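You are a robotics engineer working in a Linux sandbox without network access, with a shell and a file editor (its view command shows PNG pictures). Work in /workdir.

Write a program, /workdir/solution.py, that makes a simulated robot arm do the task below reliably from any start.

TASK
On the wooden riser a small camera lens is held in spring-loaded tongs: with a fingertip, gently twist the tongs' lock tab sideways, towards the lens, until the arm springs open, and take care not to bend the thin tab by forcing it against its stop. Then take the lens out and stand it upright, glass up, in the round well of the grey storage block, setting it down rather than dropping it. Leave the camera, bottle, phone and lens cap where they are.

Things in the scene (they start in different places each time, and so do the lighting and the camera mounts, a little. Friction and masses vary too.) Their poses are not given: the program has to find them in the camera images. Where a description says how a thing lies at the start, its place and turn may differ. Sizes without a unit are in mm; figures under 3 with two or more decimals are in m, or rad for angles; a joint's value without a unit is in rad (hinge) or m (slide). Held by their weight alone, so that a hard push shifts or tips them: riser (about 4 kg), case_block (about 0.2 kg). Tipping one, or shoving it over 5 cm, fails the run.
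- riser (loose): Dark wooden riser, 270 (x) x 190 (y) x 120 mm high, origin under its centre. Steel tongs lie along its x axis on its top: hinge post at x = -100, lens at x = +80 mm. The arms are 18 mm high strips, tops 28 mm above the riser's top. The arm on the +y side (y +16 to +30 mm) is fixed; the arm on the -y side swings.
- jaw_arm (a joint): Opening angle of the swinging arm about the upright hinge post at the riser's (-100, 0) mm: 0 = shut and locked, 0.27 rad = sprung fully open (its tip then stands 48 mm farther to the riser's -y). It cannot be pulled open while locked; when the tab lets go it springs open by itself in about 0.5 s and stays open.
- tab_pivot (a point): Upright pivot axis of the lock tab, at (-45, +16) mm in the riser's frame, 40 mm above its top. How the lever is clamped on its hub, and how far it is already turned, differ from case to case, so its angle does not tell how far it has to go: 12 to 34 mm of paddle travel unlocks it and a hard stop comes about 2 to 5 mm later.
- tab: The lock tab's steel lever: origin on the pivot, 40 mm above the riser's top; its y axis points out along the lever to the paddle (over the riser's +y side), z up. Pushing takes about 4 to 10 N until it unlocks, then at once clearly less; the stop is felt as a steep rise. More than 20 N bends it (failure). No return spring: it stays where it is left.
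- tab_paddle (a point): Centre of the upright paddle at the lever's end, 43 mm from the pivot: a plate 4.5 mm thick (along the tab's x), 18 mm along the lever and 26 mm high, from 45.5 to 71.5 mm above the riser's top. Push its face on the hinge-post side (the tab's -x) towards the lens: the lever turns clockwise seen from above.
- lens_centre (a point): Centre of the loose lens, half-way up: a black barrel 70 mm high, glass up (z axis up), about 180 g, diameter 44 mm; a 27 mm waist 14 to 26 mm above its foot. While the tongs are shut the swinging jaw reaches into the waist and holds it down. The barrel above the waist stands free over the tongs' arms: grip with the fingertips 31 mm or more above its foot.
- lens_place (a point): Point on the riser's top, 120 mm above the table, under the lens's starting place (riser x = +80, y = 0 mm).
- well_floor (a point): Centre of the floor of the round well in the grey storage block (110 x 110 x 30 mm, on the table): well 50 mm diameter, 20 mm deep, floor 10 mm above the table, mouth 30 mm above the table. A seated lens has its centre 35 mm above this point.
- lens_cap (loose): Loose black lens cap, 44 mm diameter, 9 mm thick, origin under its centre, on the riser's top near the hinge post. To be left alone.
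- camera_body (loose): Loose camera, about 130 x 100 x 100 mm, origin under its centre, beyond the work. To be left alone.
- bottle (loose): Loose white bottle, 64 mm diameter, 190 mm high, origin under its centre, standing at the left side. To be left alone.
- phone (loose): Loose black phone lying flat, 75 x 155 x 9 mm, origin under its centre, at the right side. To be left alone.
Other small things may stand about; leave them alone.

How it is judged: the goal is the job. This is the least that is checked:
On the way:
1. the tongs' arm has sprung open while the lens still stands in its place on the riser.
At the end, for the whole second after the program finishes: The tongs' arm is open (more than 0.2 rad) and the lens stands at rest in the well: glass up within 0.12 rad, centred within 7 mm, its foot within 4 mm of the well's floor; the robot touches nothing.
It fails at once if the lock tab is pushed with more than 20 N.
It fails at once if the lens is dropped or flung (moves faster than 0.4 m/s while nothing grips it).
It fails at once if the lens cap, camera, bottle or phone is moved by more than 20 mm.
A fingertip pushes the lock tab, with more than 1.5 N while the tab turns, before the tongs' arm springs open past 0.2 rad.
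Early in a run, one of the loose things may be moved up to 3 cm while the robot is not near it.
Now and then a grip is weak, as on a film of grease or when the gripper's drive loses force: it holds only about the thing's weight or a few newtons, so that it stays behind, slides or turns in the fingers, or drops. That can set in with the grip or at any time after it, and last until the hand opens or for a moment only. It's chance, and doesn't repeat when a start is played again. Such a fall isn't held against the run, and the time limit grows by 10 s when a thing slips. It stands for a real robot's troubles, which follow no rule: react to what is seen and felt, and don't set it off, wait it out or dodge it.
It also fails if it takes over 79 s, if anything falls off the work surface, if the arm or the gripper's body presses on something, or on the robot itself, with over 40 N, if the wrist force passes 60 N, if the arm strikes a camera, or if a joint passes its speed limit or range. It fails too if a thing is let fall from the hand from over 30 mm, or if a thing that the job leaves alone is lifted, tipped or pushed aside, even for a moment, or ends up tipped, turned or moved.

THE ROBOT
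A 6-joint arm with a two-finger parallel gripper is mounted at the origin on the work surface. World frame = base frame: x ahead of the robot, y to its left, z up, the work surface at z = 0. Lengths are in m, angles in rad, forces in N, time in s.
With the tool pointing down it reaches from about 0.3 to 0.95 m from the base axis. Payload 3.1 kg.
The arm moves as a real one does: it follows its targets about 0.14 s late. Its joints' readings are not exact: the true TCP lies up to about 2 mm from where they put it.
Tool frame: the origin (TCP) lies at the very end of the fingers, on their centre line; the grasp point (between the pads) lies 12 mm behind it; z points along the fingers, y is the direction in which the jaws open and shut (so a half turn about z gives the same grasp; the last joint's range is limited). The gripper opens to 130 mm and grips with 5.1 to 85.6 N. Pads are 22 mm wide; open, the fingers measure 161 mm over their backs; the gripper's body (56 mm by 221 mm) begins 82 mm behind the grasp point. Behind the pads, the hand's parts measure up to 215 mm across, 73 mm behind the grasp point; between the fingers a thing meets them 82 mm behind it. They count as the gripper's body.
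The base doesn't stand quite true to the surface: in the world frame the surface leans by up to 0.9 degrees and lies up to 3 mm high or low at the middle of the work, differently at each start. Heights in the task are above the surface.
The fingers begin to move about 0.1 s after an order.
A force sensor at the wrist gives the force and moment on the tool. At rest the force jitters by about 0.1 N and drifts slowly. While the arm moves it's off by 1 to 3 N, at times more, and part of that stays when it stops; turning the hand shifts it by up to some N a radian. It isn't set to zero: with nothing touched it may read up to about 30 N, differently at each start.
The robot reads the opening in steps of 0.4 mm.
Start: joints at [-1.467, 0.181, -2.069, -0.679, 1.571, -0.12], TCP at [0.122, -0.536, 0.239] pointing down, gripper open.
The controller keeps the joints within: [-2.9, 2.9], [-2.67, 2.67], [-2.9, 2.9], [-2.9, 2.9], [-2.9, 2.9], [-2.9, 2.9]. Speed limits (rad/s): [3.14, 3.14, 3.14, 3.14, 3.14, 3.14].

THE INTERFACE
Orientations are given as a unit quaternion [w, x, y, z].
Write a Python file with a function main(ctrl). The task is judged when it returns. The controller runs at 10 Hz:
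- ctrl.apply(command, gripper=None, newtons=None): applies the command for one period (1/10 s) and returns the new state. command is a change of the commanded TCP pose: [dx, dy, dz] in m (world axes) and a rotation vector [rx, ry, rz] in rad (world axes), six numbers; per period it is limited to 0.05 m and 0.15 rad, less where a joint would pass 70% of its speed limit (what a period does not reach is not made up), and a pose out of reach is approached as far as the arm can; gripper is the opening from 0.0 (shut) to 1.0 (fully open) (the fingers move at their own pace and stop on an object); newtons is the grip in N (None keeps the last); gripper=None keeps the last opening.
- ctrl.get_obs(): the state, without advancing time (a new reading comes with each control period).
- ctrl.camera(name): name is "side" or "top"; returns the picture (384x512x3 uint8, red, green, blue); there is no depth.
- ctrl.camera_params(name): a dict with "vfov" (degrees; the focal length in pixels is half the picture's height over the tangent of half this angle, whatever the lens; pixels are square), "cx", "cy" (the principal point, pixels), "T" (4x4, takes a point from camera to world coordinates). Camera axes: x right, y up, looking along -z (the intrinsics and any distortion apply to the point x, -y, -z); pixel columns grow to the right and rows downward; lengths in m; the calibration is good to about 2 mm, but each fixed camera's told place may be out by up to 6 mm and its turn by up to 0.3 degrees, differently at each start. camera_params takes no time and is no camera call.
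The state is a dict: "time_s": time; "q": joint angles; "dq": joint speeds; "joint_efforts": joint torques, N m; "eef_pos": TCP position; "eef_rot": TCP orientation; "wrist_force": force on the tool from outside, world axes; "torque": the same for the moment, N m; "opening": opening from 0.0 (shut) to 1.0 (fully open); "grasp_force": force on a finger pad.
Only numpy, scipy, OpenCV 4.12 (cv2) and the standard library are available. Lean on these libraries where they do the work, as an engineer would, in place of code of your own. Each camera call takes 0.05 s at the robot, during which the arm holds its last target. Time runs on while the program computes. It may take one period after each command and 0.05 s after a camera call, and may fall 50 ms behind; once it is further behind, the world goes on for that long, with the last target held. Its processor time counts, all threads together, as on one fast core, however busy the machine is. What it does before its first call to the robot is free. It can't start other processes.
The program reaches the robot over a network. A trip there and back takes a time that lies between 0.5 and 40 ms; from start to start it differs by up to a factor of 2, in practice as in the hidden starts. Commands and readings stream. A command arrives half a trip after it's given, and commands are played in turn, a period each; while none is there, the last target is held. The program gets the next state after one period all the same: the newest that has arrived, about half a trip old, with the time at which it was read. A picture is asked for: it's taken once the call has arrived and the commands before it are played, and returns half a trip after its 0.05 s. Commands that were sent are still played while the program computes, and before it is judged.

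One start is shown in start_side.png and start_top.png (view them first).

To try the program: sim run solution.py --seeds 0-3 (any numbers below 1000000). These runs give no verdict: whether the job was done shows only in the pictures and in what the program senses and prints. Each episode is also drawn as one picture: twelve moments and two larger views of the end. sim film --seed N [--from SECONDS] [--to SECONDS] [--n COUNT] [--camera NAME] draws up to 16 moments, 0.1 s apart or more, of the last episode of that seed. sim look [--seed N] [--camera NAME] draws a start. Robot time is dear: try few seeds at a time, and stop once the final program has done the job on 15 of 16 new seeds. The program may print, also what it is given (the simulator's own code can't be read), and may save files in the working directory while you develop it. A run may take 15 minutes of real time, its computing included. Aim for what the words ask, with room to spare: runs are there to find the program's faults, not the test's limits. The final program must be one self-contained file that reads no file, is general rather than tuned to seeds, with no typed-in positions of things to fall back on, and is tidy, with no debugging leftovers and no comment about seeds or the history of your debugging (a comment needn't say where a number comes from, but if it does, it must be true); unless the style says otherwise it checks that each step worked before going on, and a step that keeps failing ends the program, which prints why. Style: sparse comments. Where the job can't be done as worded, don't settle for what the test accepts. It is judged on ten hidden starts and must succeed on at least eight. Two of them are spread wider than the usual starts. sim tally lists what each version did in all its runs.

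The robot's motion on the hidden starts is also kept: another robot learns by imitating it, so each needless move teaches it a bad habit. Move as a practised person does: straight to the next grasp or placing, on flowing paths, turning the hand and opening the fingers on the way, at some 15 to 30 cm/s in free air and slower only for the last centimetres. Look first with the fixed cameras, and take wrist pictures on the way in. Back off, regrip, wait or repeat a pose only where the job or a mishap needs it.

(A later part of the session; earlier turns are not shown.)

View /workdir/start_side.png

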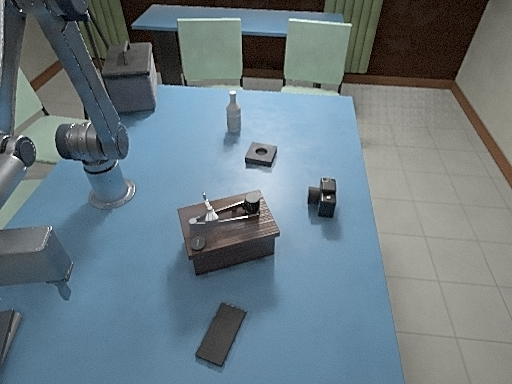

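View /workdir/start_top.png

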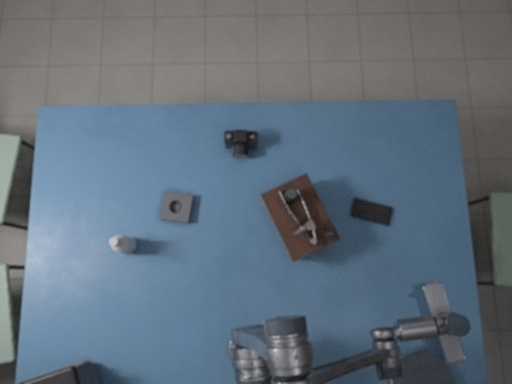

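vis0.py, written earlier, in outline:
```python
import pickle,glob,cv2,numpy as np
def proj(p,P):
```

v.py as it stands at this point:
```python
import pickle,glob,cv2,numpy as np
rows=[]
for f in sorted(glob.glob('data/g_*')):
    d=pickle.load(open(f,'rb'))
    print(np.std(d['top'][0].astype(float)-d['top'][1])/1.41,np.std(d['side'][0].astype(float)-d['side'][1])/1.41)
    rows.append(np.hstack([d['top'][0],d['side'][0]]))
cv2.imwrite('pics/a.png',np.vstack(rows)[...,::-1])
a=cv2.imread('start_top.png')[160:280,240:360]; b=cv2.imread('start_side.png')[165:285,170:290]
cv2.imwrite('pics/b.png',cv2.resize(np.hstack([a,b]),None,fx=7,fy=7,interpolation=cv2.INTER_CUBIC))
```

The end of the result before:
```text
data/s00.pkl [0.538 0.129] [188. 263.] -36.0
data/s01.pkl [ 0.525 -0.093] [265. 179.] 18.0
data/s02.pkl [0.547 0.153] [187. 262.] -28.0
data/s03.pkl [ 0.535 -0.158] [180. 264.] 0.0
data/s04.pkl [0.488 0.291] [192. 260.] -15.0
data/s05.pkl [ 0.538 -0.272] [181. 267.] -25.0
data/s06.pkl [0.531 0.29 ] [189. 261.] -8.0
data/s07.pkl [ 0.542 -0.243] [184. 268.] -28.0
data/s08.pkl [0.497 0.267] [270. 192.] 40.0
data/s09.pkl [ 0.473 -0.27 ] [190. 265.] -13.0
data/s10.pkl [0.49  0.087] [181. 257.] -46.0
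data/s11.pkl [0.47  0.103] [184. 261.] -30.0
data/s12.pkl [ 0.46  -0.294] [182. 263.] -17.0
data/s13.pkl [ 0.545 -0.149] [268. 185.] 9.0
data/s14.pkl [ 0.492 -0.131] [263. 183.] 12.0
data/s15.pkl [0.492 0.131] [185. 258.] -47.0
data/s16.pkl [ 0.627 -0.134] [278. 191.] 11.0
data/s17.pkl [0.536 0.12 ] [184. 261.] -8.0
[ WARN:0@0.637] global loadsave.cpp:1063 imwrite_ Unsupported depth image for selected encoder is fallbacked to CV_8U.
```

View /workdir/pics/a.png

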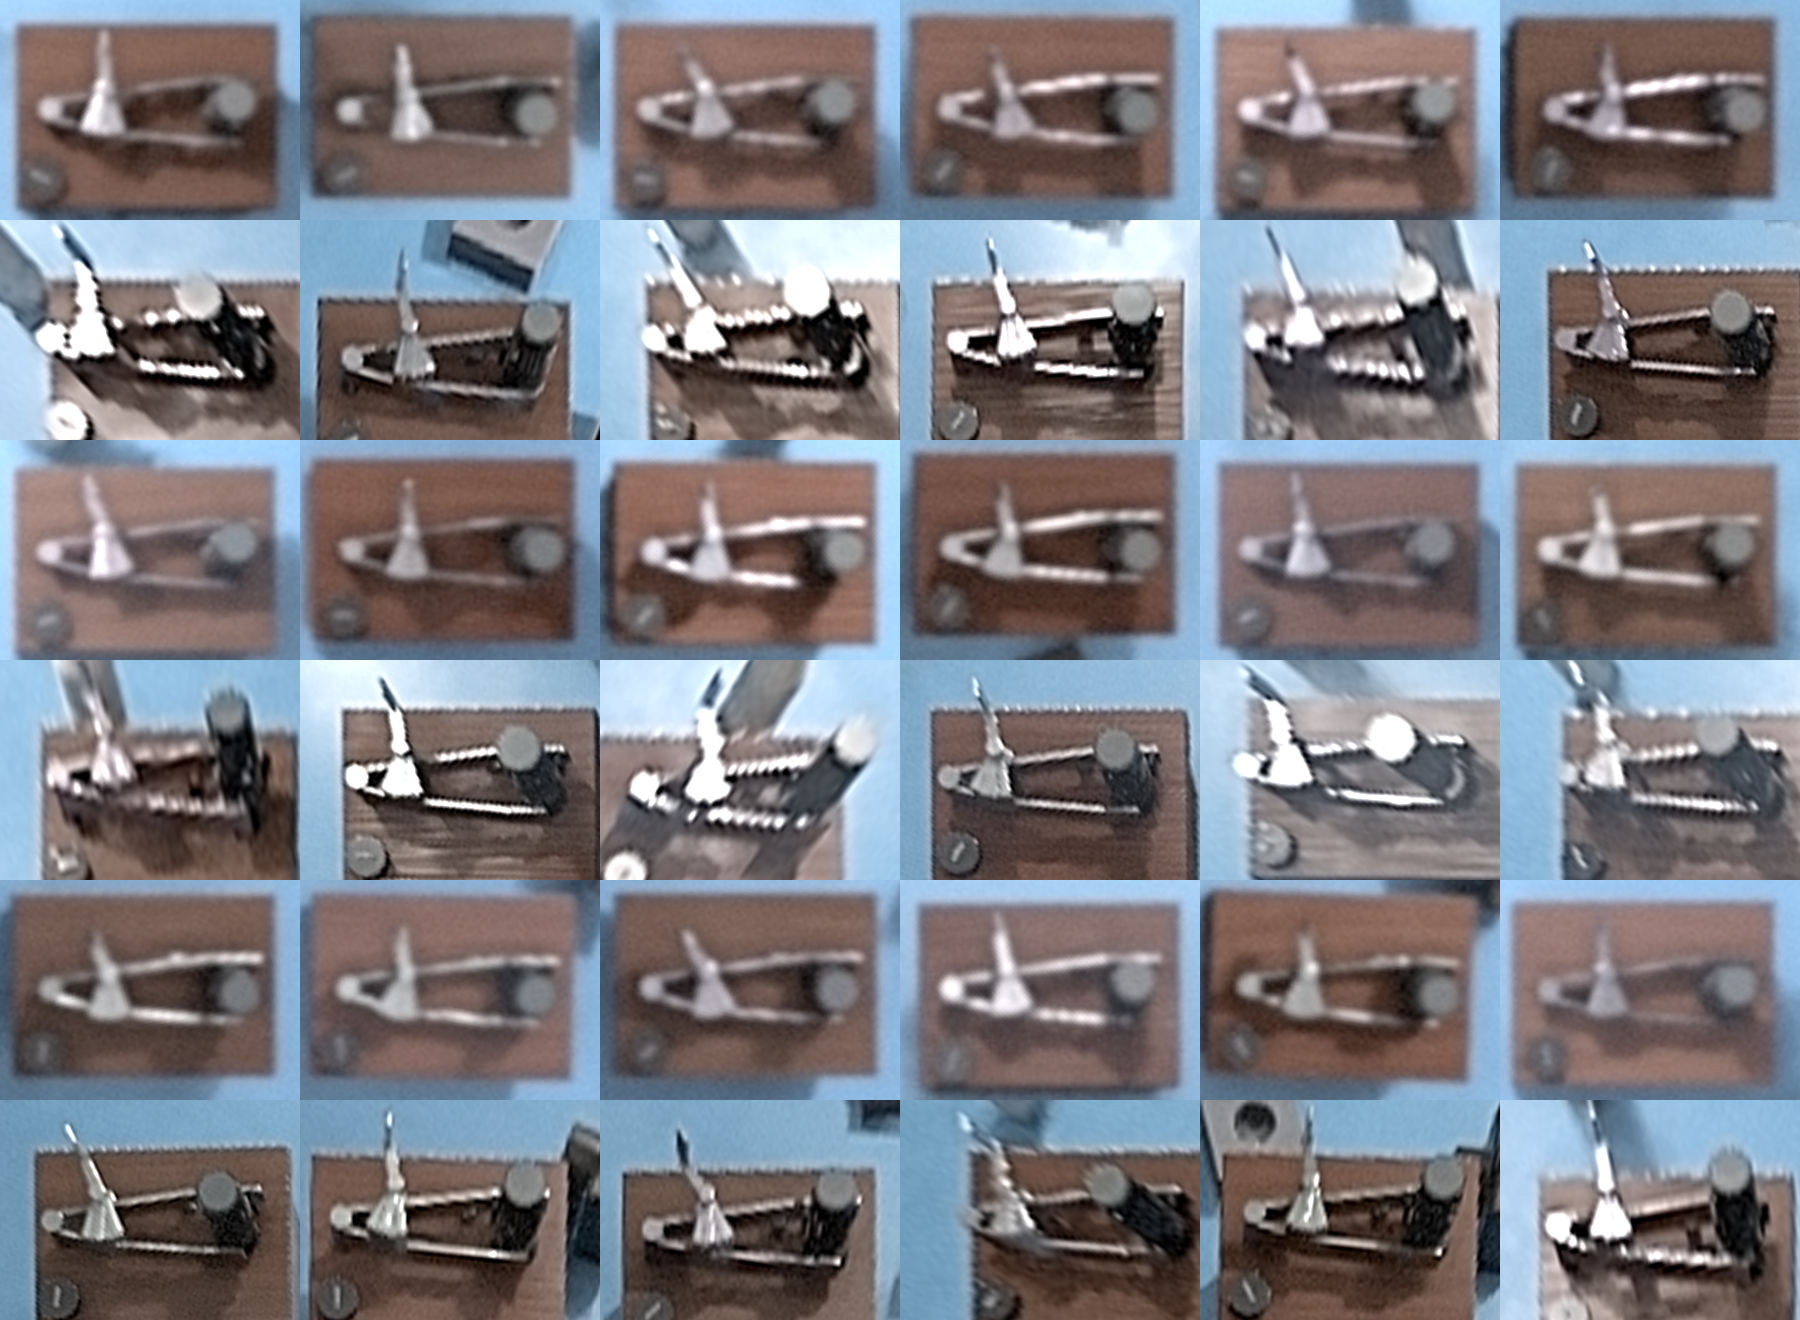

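```bash
cd /workdir; cat > cal.py <<'E'
import numpy as np, pickle
from scipy.spatial.transform import Rotation as Ro
def down(y): return Ro.from_euler('z',y)*Ro.from_euler('x',np.pi)
def main(ctrl):
    log=[];shots=[]
    o=ctrl.get_obs()
    for _ in range(3): o=ctrl.apply(np.zeros(6)); log.append((None,None,o))
    S={'p':o['eef_pos'].copy(),'R':Ro.from_quat(o['eef_rot'],scalar_first=True)}
    def step(p,R,g):
        o=ctrl.apply(np.r_[p-S['p'],(R*S['R'].inv()).as_rotvec()],g); S['p']=p;S['R']=R
        log.append((p,R.as_quat(),o)); return o
    def go(p,y,g):
        p=np.array(p);p0=S['p'];R0=S['R'];rv=(down(np.radians(y))*R0.inv()).as_rotvec()
        n=int(max(np.linalg.norm(p-p0)/.02,np.linalg.norm(rv)/.075,8))
        for i in range(1,n+1):
            s=.5-.5*np.cos(np.pi*i/n); step(p0+s*(p-p0),Ro.from_rotvec(rv*s)*R0,g)
        for _ in range(8): o=step(p,S['R'],g)
        shots.append(dict(obs=o,top=[ctrl.camera('top') for _ in range(2)],side=[ctrl.camera('side') for _ in range(2)]))
    go([.4,-.5,.35],-90,0)
    for y in (-90,-45,0,45,90): go([.62,-.48,.42],y,0)
    go([.62,-.48,.42],90,.55)
    go([.62,-.48,.42],0,.55)
    go([.5,-.1,.23],0,0)
    for y in (45,90): go([.5,-.1,.23],y,0)
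    go([.5,.1,.23],90,0)
    for y in (45,0,-45,-90): go([.5,.15,.23],y,0)
    pickle.dump(dict(log=log,shots=shots,top_p=ctrl.camera_params('top'),side_p=ctrl.camera_params('side')),open('/workdir/data/cal3.pkl','wb'))
E
sim run cal.py --seeds 3
cat > v.py <<'E'
from vis0 import *
d=pickle.load(open('data/cal3.pkl','rb'))
A=[];B=[]
for s in d['shots']:
    p=s['obs']['eef_pos']
    for n,L,h,k in(('side',A,.07,75),('top',B,.12,60)):
        u=proj(d[n+'_p'],p+[0,0,h])
        L.append(cv2.resize(cv2.getRectSubPix(np.mean(s[n],0).astype('u1'),(2*k,2*k),tuple(u)),(450,450),interpolation=cv2.INTER_CUBIC))
for L,f in((A,'a'),(B,'b')):
    cv2.imwrite(f'pics/{f}.png',np.vstack([np.hstack(L[i:i+4]) for i in range(0,16,4)])[...,::-1])
np.set_printoptions(precision=2,suppress=True,linewidth=200)
for p,q,o in d['log'][:60]:
    print('%.3f'%o['time_s'],o['eef_pos']*1e3,None if p is None else (p-o['eef_pos'])*1e3,o['wrist_force'],o['torque']*100,round(o['opening'],3))
for s in d['shots']:
    o=s['obs'];print(o['time_s'],o['eef_pos']*1e3,o['eef_rot'].round(4).tolist(),o['wrist_force'],o['torque']*100,o['opening'],o['q'])
E
python3 v.py
```

View /workdir/pics/a.png

View /workdir/pics/b.png

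```text
seed 3: ran (37.73 s)
  peaks (forces smoothed over 0.04 s; joint_speed as a share of its limit): {'wrist_N': 2.26, 'joint_speed': 0.43}
seed 3 drawn, picture: /workdir/pics/film_19_3.png
1 run
0.092 [ 123.47 -535.39  235.82] None [ 8.82 -0.32  0.72] [ -1.46 -11.86   7.24] 0.999
0.192 [ 123.48 -535.4   235.83] None [ 8.98 -0.1   0.67] [ -0.4  -11.67   6.87] 0.999
0.292 [ 123.48 -535.4   235.83] None [ 8.74 -0.24  0.73] [ -1.26 -11.43   7.29] 0.999
0.392 [ 123.48 -535.46  235.88] [3.01 0.44 1.2 ] [ 8.55 -0.03  0.55] [ -0.28 -10.01   7.21] 0.999
0.492 [ 124.09 -535.89  236.91] [11.34  2.02  3.85] [ 8.32 -0.76  0.25] [-1.44 -9.52  8.4 ] 0.906
0.592 [ 128.05 -535.77  240.21] [21.83  3.75  6.52] [ 7.02 -0.35 -0.11] [-3.35 -0.34  7.19] 0.694
0.692 [ 140.05 -534.33  245.64] [29.17  4.79  9.08] [ 7.97 -0.48  0.2 ] [-1.39 -5.01  7.44] 0.466
0.792 [ 156.84 -532.35  252.64] [35.77  5.79 11.73] [ 7.27 -0.08 -0.83] [-0.55 -4.29  6.68] 0.237
0.892 [ 177.97 -529.84  261.32] [41.04  6.67 13.95] [ 8.    0.74 -0.31] [-0.8  -6.7   6.46] 0.042
0.992 [ 202.63 -526.9   271.45] [44.66  7.35 15.5 ] [ 8.59 -0.14 -0.16] [ 0.23 -8.43  7.53] 0.006
1.092 [ 229.7  -523.47  282.97] [46.49  7.62 15.92] [ 9.04 -0.68 -0.88] [-0.73 -9.94  6.66] 0.003
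1.192 [ 258.44 -519.85  296.06] [46.03  7.62 14.5 ] [ 8.4  -1.07  0.13] [-0.14 -9.53  6.67] 0.003
1.292 [ 289.08 -514.97  307.98] [41.79  6.12 13.47] [9.34 0.03 0.18] [  5.54 -19.51   7.15] 0.003
1.392 [ 316.17 -511.34  319.27] [38.09  5.48 11.84] [ 8.74 -0.42  1.26] [ -0.16 -12.81   7.1 ] 0.003
1.492 [ 340.96 -507.93  329.54] [32.63  4.55  9.56] [ 9.62 -0.24 -0.29] [  1.08 -16.46   7.43] 0.003
1.592 [ 362.3  -504.94  338.37] [25.74  3.41  6.7 ] [ 9.13 -1.1   1.43] [  2.11 -17.66   7.08] 0.003
1.692 [ 379.27 -502.51  345.36] [17.71  2.12  3.39] [10.38  0.19  1.24] [  1.42 -19.09   7.1 ] 0.003
1.792 [ 390.89 -500.96  350.15] [ 9.11  0.96 -0.15] [10.29 -0.92  0.91] [  2.09 -20.03   7.26] 0.003
1.892 [ 396.65 -500.39  352.24] [ 3.35  0.39 -2.24] [ 9.71 -0.64 -0.11] [  1.89 -17.79   7.52] 0.003
1.992 [ 398.34 -500.42  352.69] [ 1.66  0.42 -2.69] [ 9.13 -0.53  0.2 ] [  0.88 -13.5    6.4 ] 0.003
2.092 [ 398.53 -500.64  352.69] [ 1.47  0.64 -2.69] [ 9.   -0.81  0.06] [  0.58 -12.11   7.44] 0.003
2.192 [ 398.54 -500.78  352.67] [ 1.46  0.78 -2.67] [ 8.87 -0.59 -0.09] [  1.11 -11.99   8.21] 0.003
2.292 [ 398.54 -500.85  352.67] [ 1.46  0.85 -2.67] [ 8.63 -0.69  0.04] [  0.48 -12.57   6.73] 0.003
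2.392 [ 398.54 -500.89  352.66] [ 1.46  0.89 -2.66] [ 8.74 -0.58  0.1 ] [  0.13 -12.42   6.89] 0.003
2.492 [ 398.53 -500.91  352.66] [ 1.47  0.91 -2.66] [ 8.64 -0.65 -0.06] [  1.26 -11.89   7.08] 0.003
2.592 [ 398.53 -500.92  352.66] [ 1.47  0.92 -2.66] [ 8.79 -0.7  -0.09] [  0.56 -12.77   7.42] 0.003
2.992 [ 398.72 -500.92  352.72] [ 5.73  1.32 -1.3 ] [ 8.44 -0.62 -0.09] [ 0.28 -8.47  6.47] 0.003
3.092 [ 401.22 -500.95  353.62] [16.24  2.54  1.94] [ 7.53 -0.29 -0.37] [ 3.03 -6.71  7.65] 0.003
3.192 [ 408.09 -501.96  356.57] [29.88  5.41  5.51] [ 7.4  -0.58 -0.64] [ 2.4  -7.31  6.88] 0.003
3.292 [ 424.9  -500.41  361.85] [39.4   6.25  8.61] [ 7.53 -0.85 -0.47] [ 0.93 -2.26  7.13] 0.003
3.392 [ 447.87 -498.53  369.14] [46.48  7.11 10.87] [ 7.44 -1.37 -0.15] [-0.15 -6.02  6.88] 0.003
3.492 [ 475.54 -496.26  377.95] [50.11  7.69 12.03] [ 8.25 -0.85  0.51] [ 0.85 -8.28  6.87] 0.003
3.592 [ 505.87 -493.6   387.54] [49.82  7.75 12.  ] [ 8.41 -0.48  0.74] [  0.   -11.06   7.76] 0.003
3.692 [ 537.61 -489.49  397.09] [44.42  6.04 10.83] [ 9.75 -0.05  0.68] [  3.7  -20.09   7.09] 0.003
3.792 [ 566.6  -485.54  405.84] [35.94  3.95  8.6 ] [9.89 0.25 0.53] [  1.   -17.92   7.22] 0.003
3.892 [ 589.83 -483.17  413.02] [25.72  2.76  5.57] [ 9.94 -0.04  0.72] [  2.12 -21.85   8.21] 0.003
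3.992 [ 606.59 -481.26  418.07] [13.41  1.26  1.93] [10.52 -0.71  0.82] [  1.21 -23.48   7.63] 0.003
4.092 [ 615.66 -480.14  420.76] [ 4.34  0.14 -0.76] [ 9.52 -0.31  1.12] [  1.28 -20.12   7.25] 0.003
4.192 [ 618.49 -479.98  421.85] [ 1.51 -0.02 -1.85] [ 9.18 -0.26  0.26] [  0.24 -14.27   7.48] 0.003
4.292 [ 618.88 -480.28  422.42] [ 1.12  0.28 -2.42] [ 8.98 -0.59  0.42] [ -1.13 -11.36   6.4 ] 0.003
4.392 [ 618.94 -480.34  422.67] [ 1.06  0.34 -2.67] [ 8.53 -0.73  0.5 ] [ -0.39 -11.49   7.16] 0.003
4.492 [ 618.92 -480.4   422.73] [ 1.08  0.4  -2.73] [ 8.53 -0.59  0.58] [ -0.51 -11.07   7.16] 0.003
4.592 [ 618.92 -480.42  422.73] [ 1.08  0.42 -2.73] [ 8.6  -0.68  0.53] [  0.3  -11.43   7.3 ] 0.003
4.692 [ 618.93 -480.43  422.71] [ 1.07  0.43 -2.71] [ 8.55 -0.43  0.5 ] [  0.32 -12.01   7.05] 0.003
4.792 [ 618.94 -480.44  422.7 ] [ 1.06  0.44 -2.7 ] [ 8.44 -0.43  0.44] [  0.21 -11.91   6.79] 0.003
5.192 [ 618.74 -480.71  422.67] [ 1.26  0.71 -2.67] [ 8.69 -0.41  0.46] [  0.76 -11.17   5.8 ] 0.003
5.292 [ 618.66 -480.81  422.67] [ 1.34  0.81 -2.67] [ 8.86 -0.34  0.02] [  0.64 -11.52   6.75] 0.003
5.392 [ 618.6  -480.88  422.67] [ 1.4   0.88 -2.67] [ 8.77 -0.48  0.44] [  0.14 -11.82   6.55] 0.003
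5.492 [ 618.57 -480.93  422.67] [ 1.43  0.93 -2.67] [ 8.99 -0.53 -0.11] [ -0.15 -12.56   7.27] 0.003
5.592 [ 618.52 -480.99  422.67] [ 1.48  0.99 -2.67] [ 8.83 -0.17  0.04] [  1.38 -11.95   7.  ] 0.003
5.692 [ 618.5  -481.09  422.69] [ 1.5   1.09 -2.69] [8.33 0.08 0.51] [  0.93 -11.5    7.29] 0.003
5.792 [ 618.68 -481.42  422.97] [ 1.32  1.42 -2.97] [ 8.42 -0.11 -0.07] [  0.11 -11.07   7.23] 0.003
5.892 [ 618.8  -481.51  422.83] [ 1.2   1.51 -2.83] [7.77 0.77 0.22] [  1.46 -10.43   6.48] 0.003
5.992 [ 618.83 -481.55  422.56] [ 1.17  1.55 -2.56] [7.67 0.43 0.31] [  1.62 -11.1    6.43] 0.003
6.092 [ 618.86 -481.57  422.39] [ 1.14  1.57 -2.39] [7.91 0.25 0.34] [  2.2  -11.4    7.14] 0.003
6.192 [ 618.89 -481.59  422.3 ] [ 1.11  1.59 -2.3 ] [8.16 0.22 0.64] [  1.46 -10.55   6.51] 0.003
6.292 [ 618.99 -481.53  421.8 ] [ 1.01  1.53 -1.8 ] [7.97 0.23 0.53] [  0.57 -10.92   5.83] 0.003
6.392 [ 618.87 -481.32  421.62] [ 1.13  1.32 -1.62] [8.04 0.23 0.28] [  1.53 -10.74   6.15] 0.003
6.492 [ 618.77 -481.17  422.1 ] [ 1.23  1.17 -2.1 ] [8.02 0.11 0.54] [  1.51 -10.53   5.66] 0.003
6.592 [ 618.68 -481.04  422.41] [ 1.32  1.04 -2.41] [8.11 0.28 0.73] [  0.94 -10.29   5.41] 0.003
2.5917 [ 398.53 -500.92  352.66] [-0.0033, -0.7064, 0.7078, -0.001] [ 8.79 -0.7  -0.09] [  0.56 -12.77   7.42] 0.0028225187912256484 [-1.    0.24 -1.62 -0.29  1.56  0.57]
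4.7917 [ 618.94 -480.44  422.7 ] [-0.0033, -0.7068, 0.7074, -0.001] [ 8.44 -0.43  0.44] [  0.21 -11.91   6.79] 0.0028225187912256484 [-0.74  0.54 -0.96  0.07  1.56  0.83]
6.8917 [ 618.6  -480.91  422.67] [0.0028, 0.9238, -0.3829, 0.0021] [8.04 0.18 0.6 ] [  0.86 -10.6    5.41] 0.0028225187912256484 [-0.74  0.54 -0.97  0.06  1.57  0.04]
8.9833 [ 618.63 -480.9   422.69] [0.0018, 1.0, -0.0007, 0.0031] [ 6.86 -0.24  0.04] [ 1.28 -7.98  0.63] 0.0028225187912256484 [-0.75  0.54 -0.97  0.06  1.57 -0.74]
11.075 [ 618.58 -480.86  422.77] [0.0005, 0.9241, 0.382, 0.0035] [ 6.09 -0.99  0.13] [-1.25 -8.04 -4.07] 0.0028225187912256484 [-0.75  0.54 -0.96  0.06  1.58 -1.53]
13.175 [ 618.62 -480.88  422.68] [-0.001, 0.7076, 0.7066, 0.0035] [ 6.47 -1.97  0.11] [-3.04 -8.62 -6.21] 0.0028225187912256484 [-0.75  0.54 -0.96  0.07  1.58 -2.32]
15.075 [ 618.61 -480.89  422.68] [-0.001, 0.7076, 0.7066, 0.0035] [ 6.36 -2.13  0.01] [-3.13 -7.45 -6.1 ] 0.5503911642890015 [-0.75  0.54 -0.96  0.07  1.58 -2.32]
18.1667 [ 618.62 -480.87  422.69] [0.0017, 1.0, -0.0012, 0.003] [7.13 0.03 0.35] [ 0.81 -8.99  1.35] 0.5503911642890015 [-0.75  0.54 -0.97  0.06  1.57 -0.74]
21.4583 [ 498.63 -100.94  232.79] [0.0018, 1.0, -0.0008, 0.0032] [ 7.04 -0.32  0.45] [ 0.24 -8.86  0.58] 0.0028225187912256484 [-0.33  0.11 -2.19 -0.73  1.57 -0.33]
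23.5583 [ 498.29 -100.82  232.35] [0.0002, 0.924, 0.3825, 0.0033] [ 6.67 -0.68  0.4 ] [-0.82 -8.25 -3.54] 0.0028225187912256484 [-0.33  0.11 -2.19 -0.73  1.57 -1.12]
25.6583 [ 498.61 -100.9   232.93] [-0.0007, 0.7076, 0.7066, 0.0035] [ 6.57 -1.59  0.48] [-2.88 -7.6  -5.93] 0.0028225187912256484 [-0.33  0.11 -2.18 -0.72  1.58 -1.9 ]
27.75 [498.6   98.91 232.64] [-0.001, 0.708, 0.7062, 0.0033] [ 6.16 -2.58  0.03] [-4.05 -7.85 -4.99] 0.0028225187912256484 [ 0.06  0.11 -2.18 -0.73  1.58 -1.51]
29.8417 [498.86 149.17 232.88] [0.0005, 0.9242, 0.382, 0.004] [ 6.25 -1.02  0.4 ] [-1.75 -7.56 -3.96] 0.0028225187912256484 [ 0.16  0.13 -2.16 -0.73  1.57 -0.62]
31.9417 [498.61 149.12 232.67] [0.0017, 1.0, -0.0007, 0.0031] [ 7.01 -0.19  0.41] [ 0.25 -8.24  1.31] 0.0028225187912256484 [ 0.17  0.13 -2.16 -0.72  1.57  0.17]
34.0417 [498.61 149.12 232.67] [0.0028, 0.9236, -0.3834, 0.0022] [ 7.95 -0.09  0.19] [  0.65 -10.89   5.67] 0.0028225187912256484 [ 0.17  0.13 -2.15 -0.72  1.56  0.95]
36.1333 [498.51 149.45 232.68] [-0.0034, -0.7068, 0.7074, -0.001] [ 9.27 -0.77  0.52] [ -0.37 -12.51   8.13] 0.0028225187912256484 [ 0.17  0.13 -2.15 -0.71  1.57  1.74]
```

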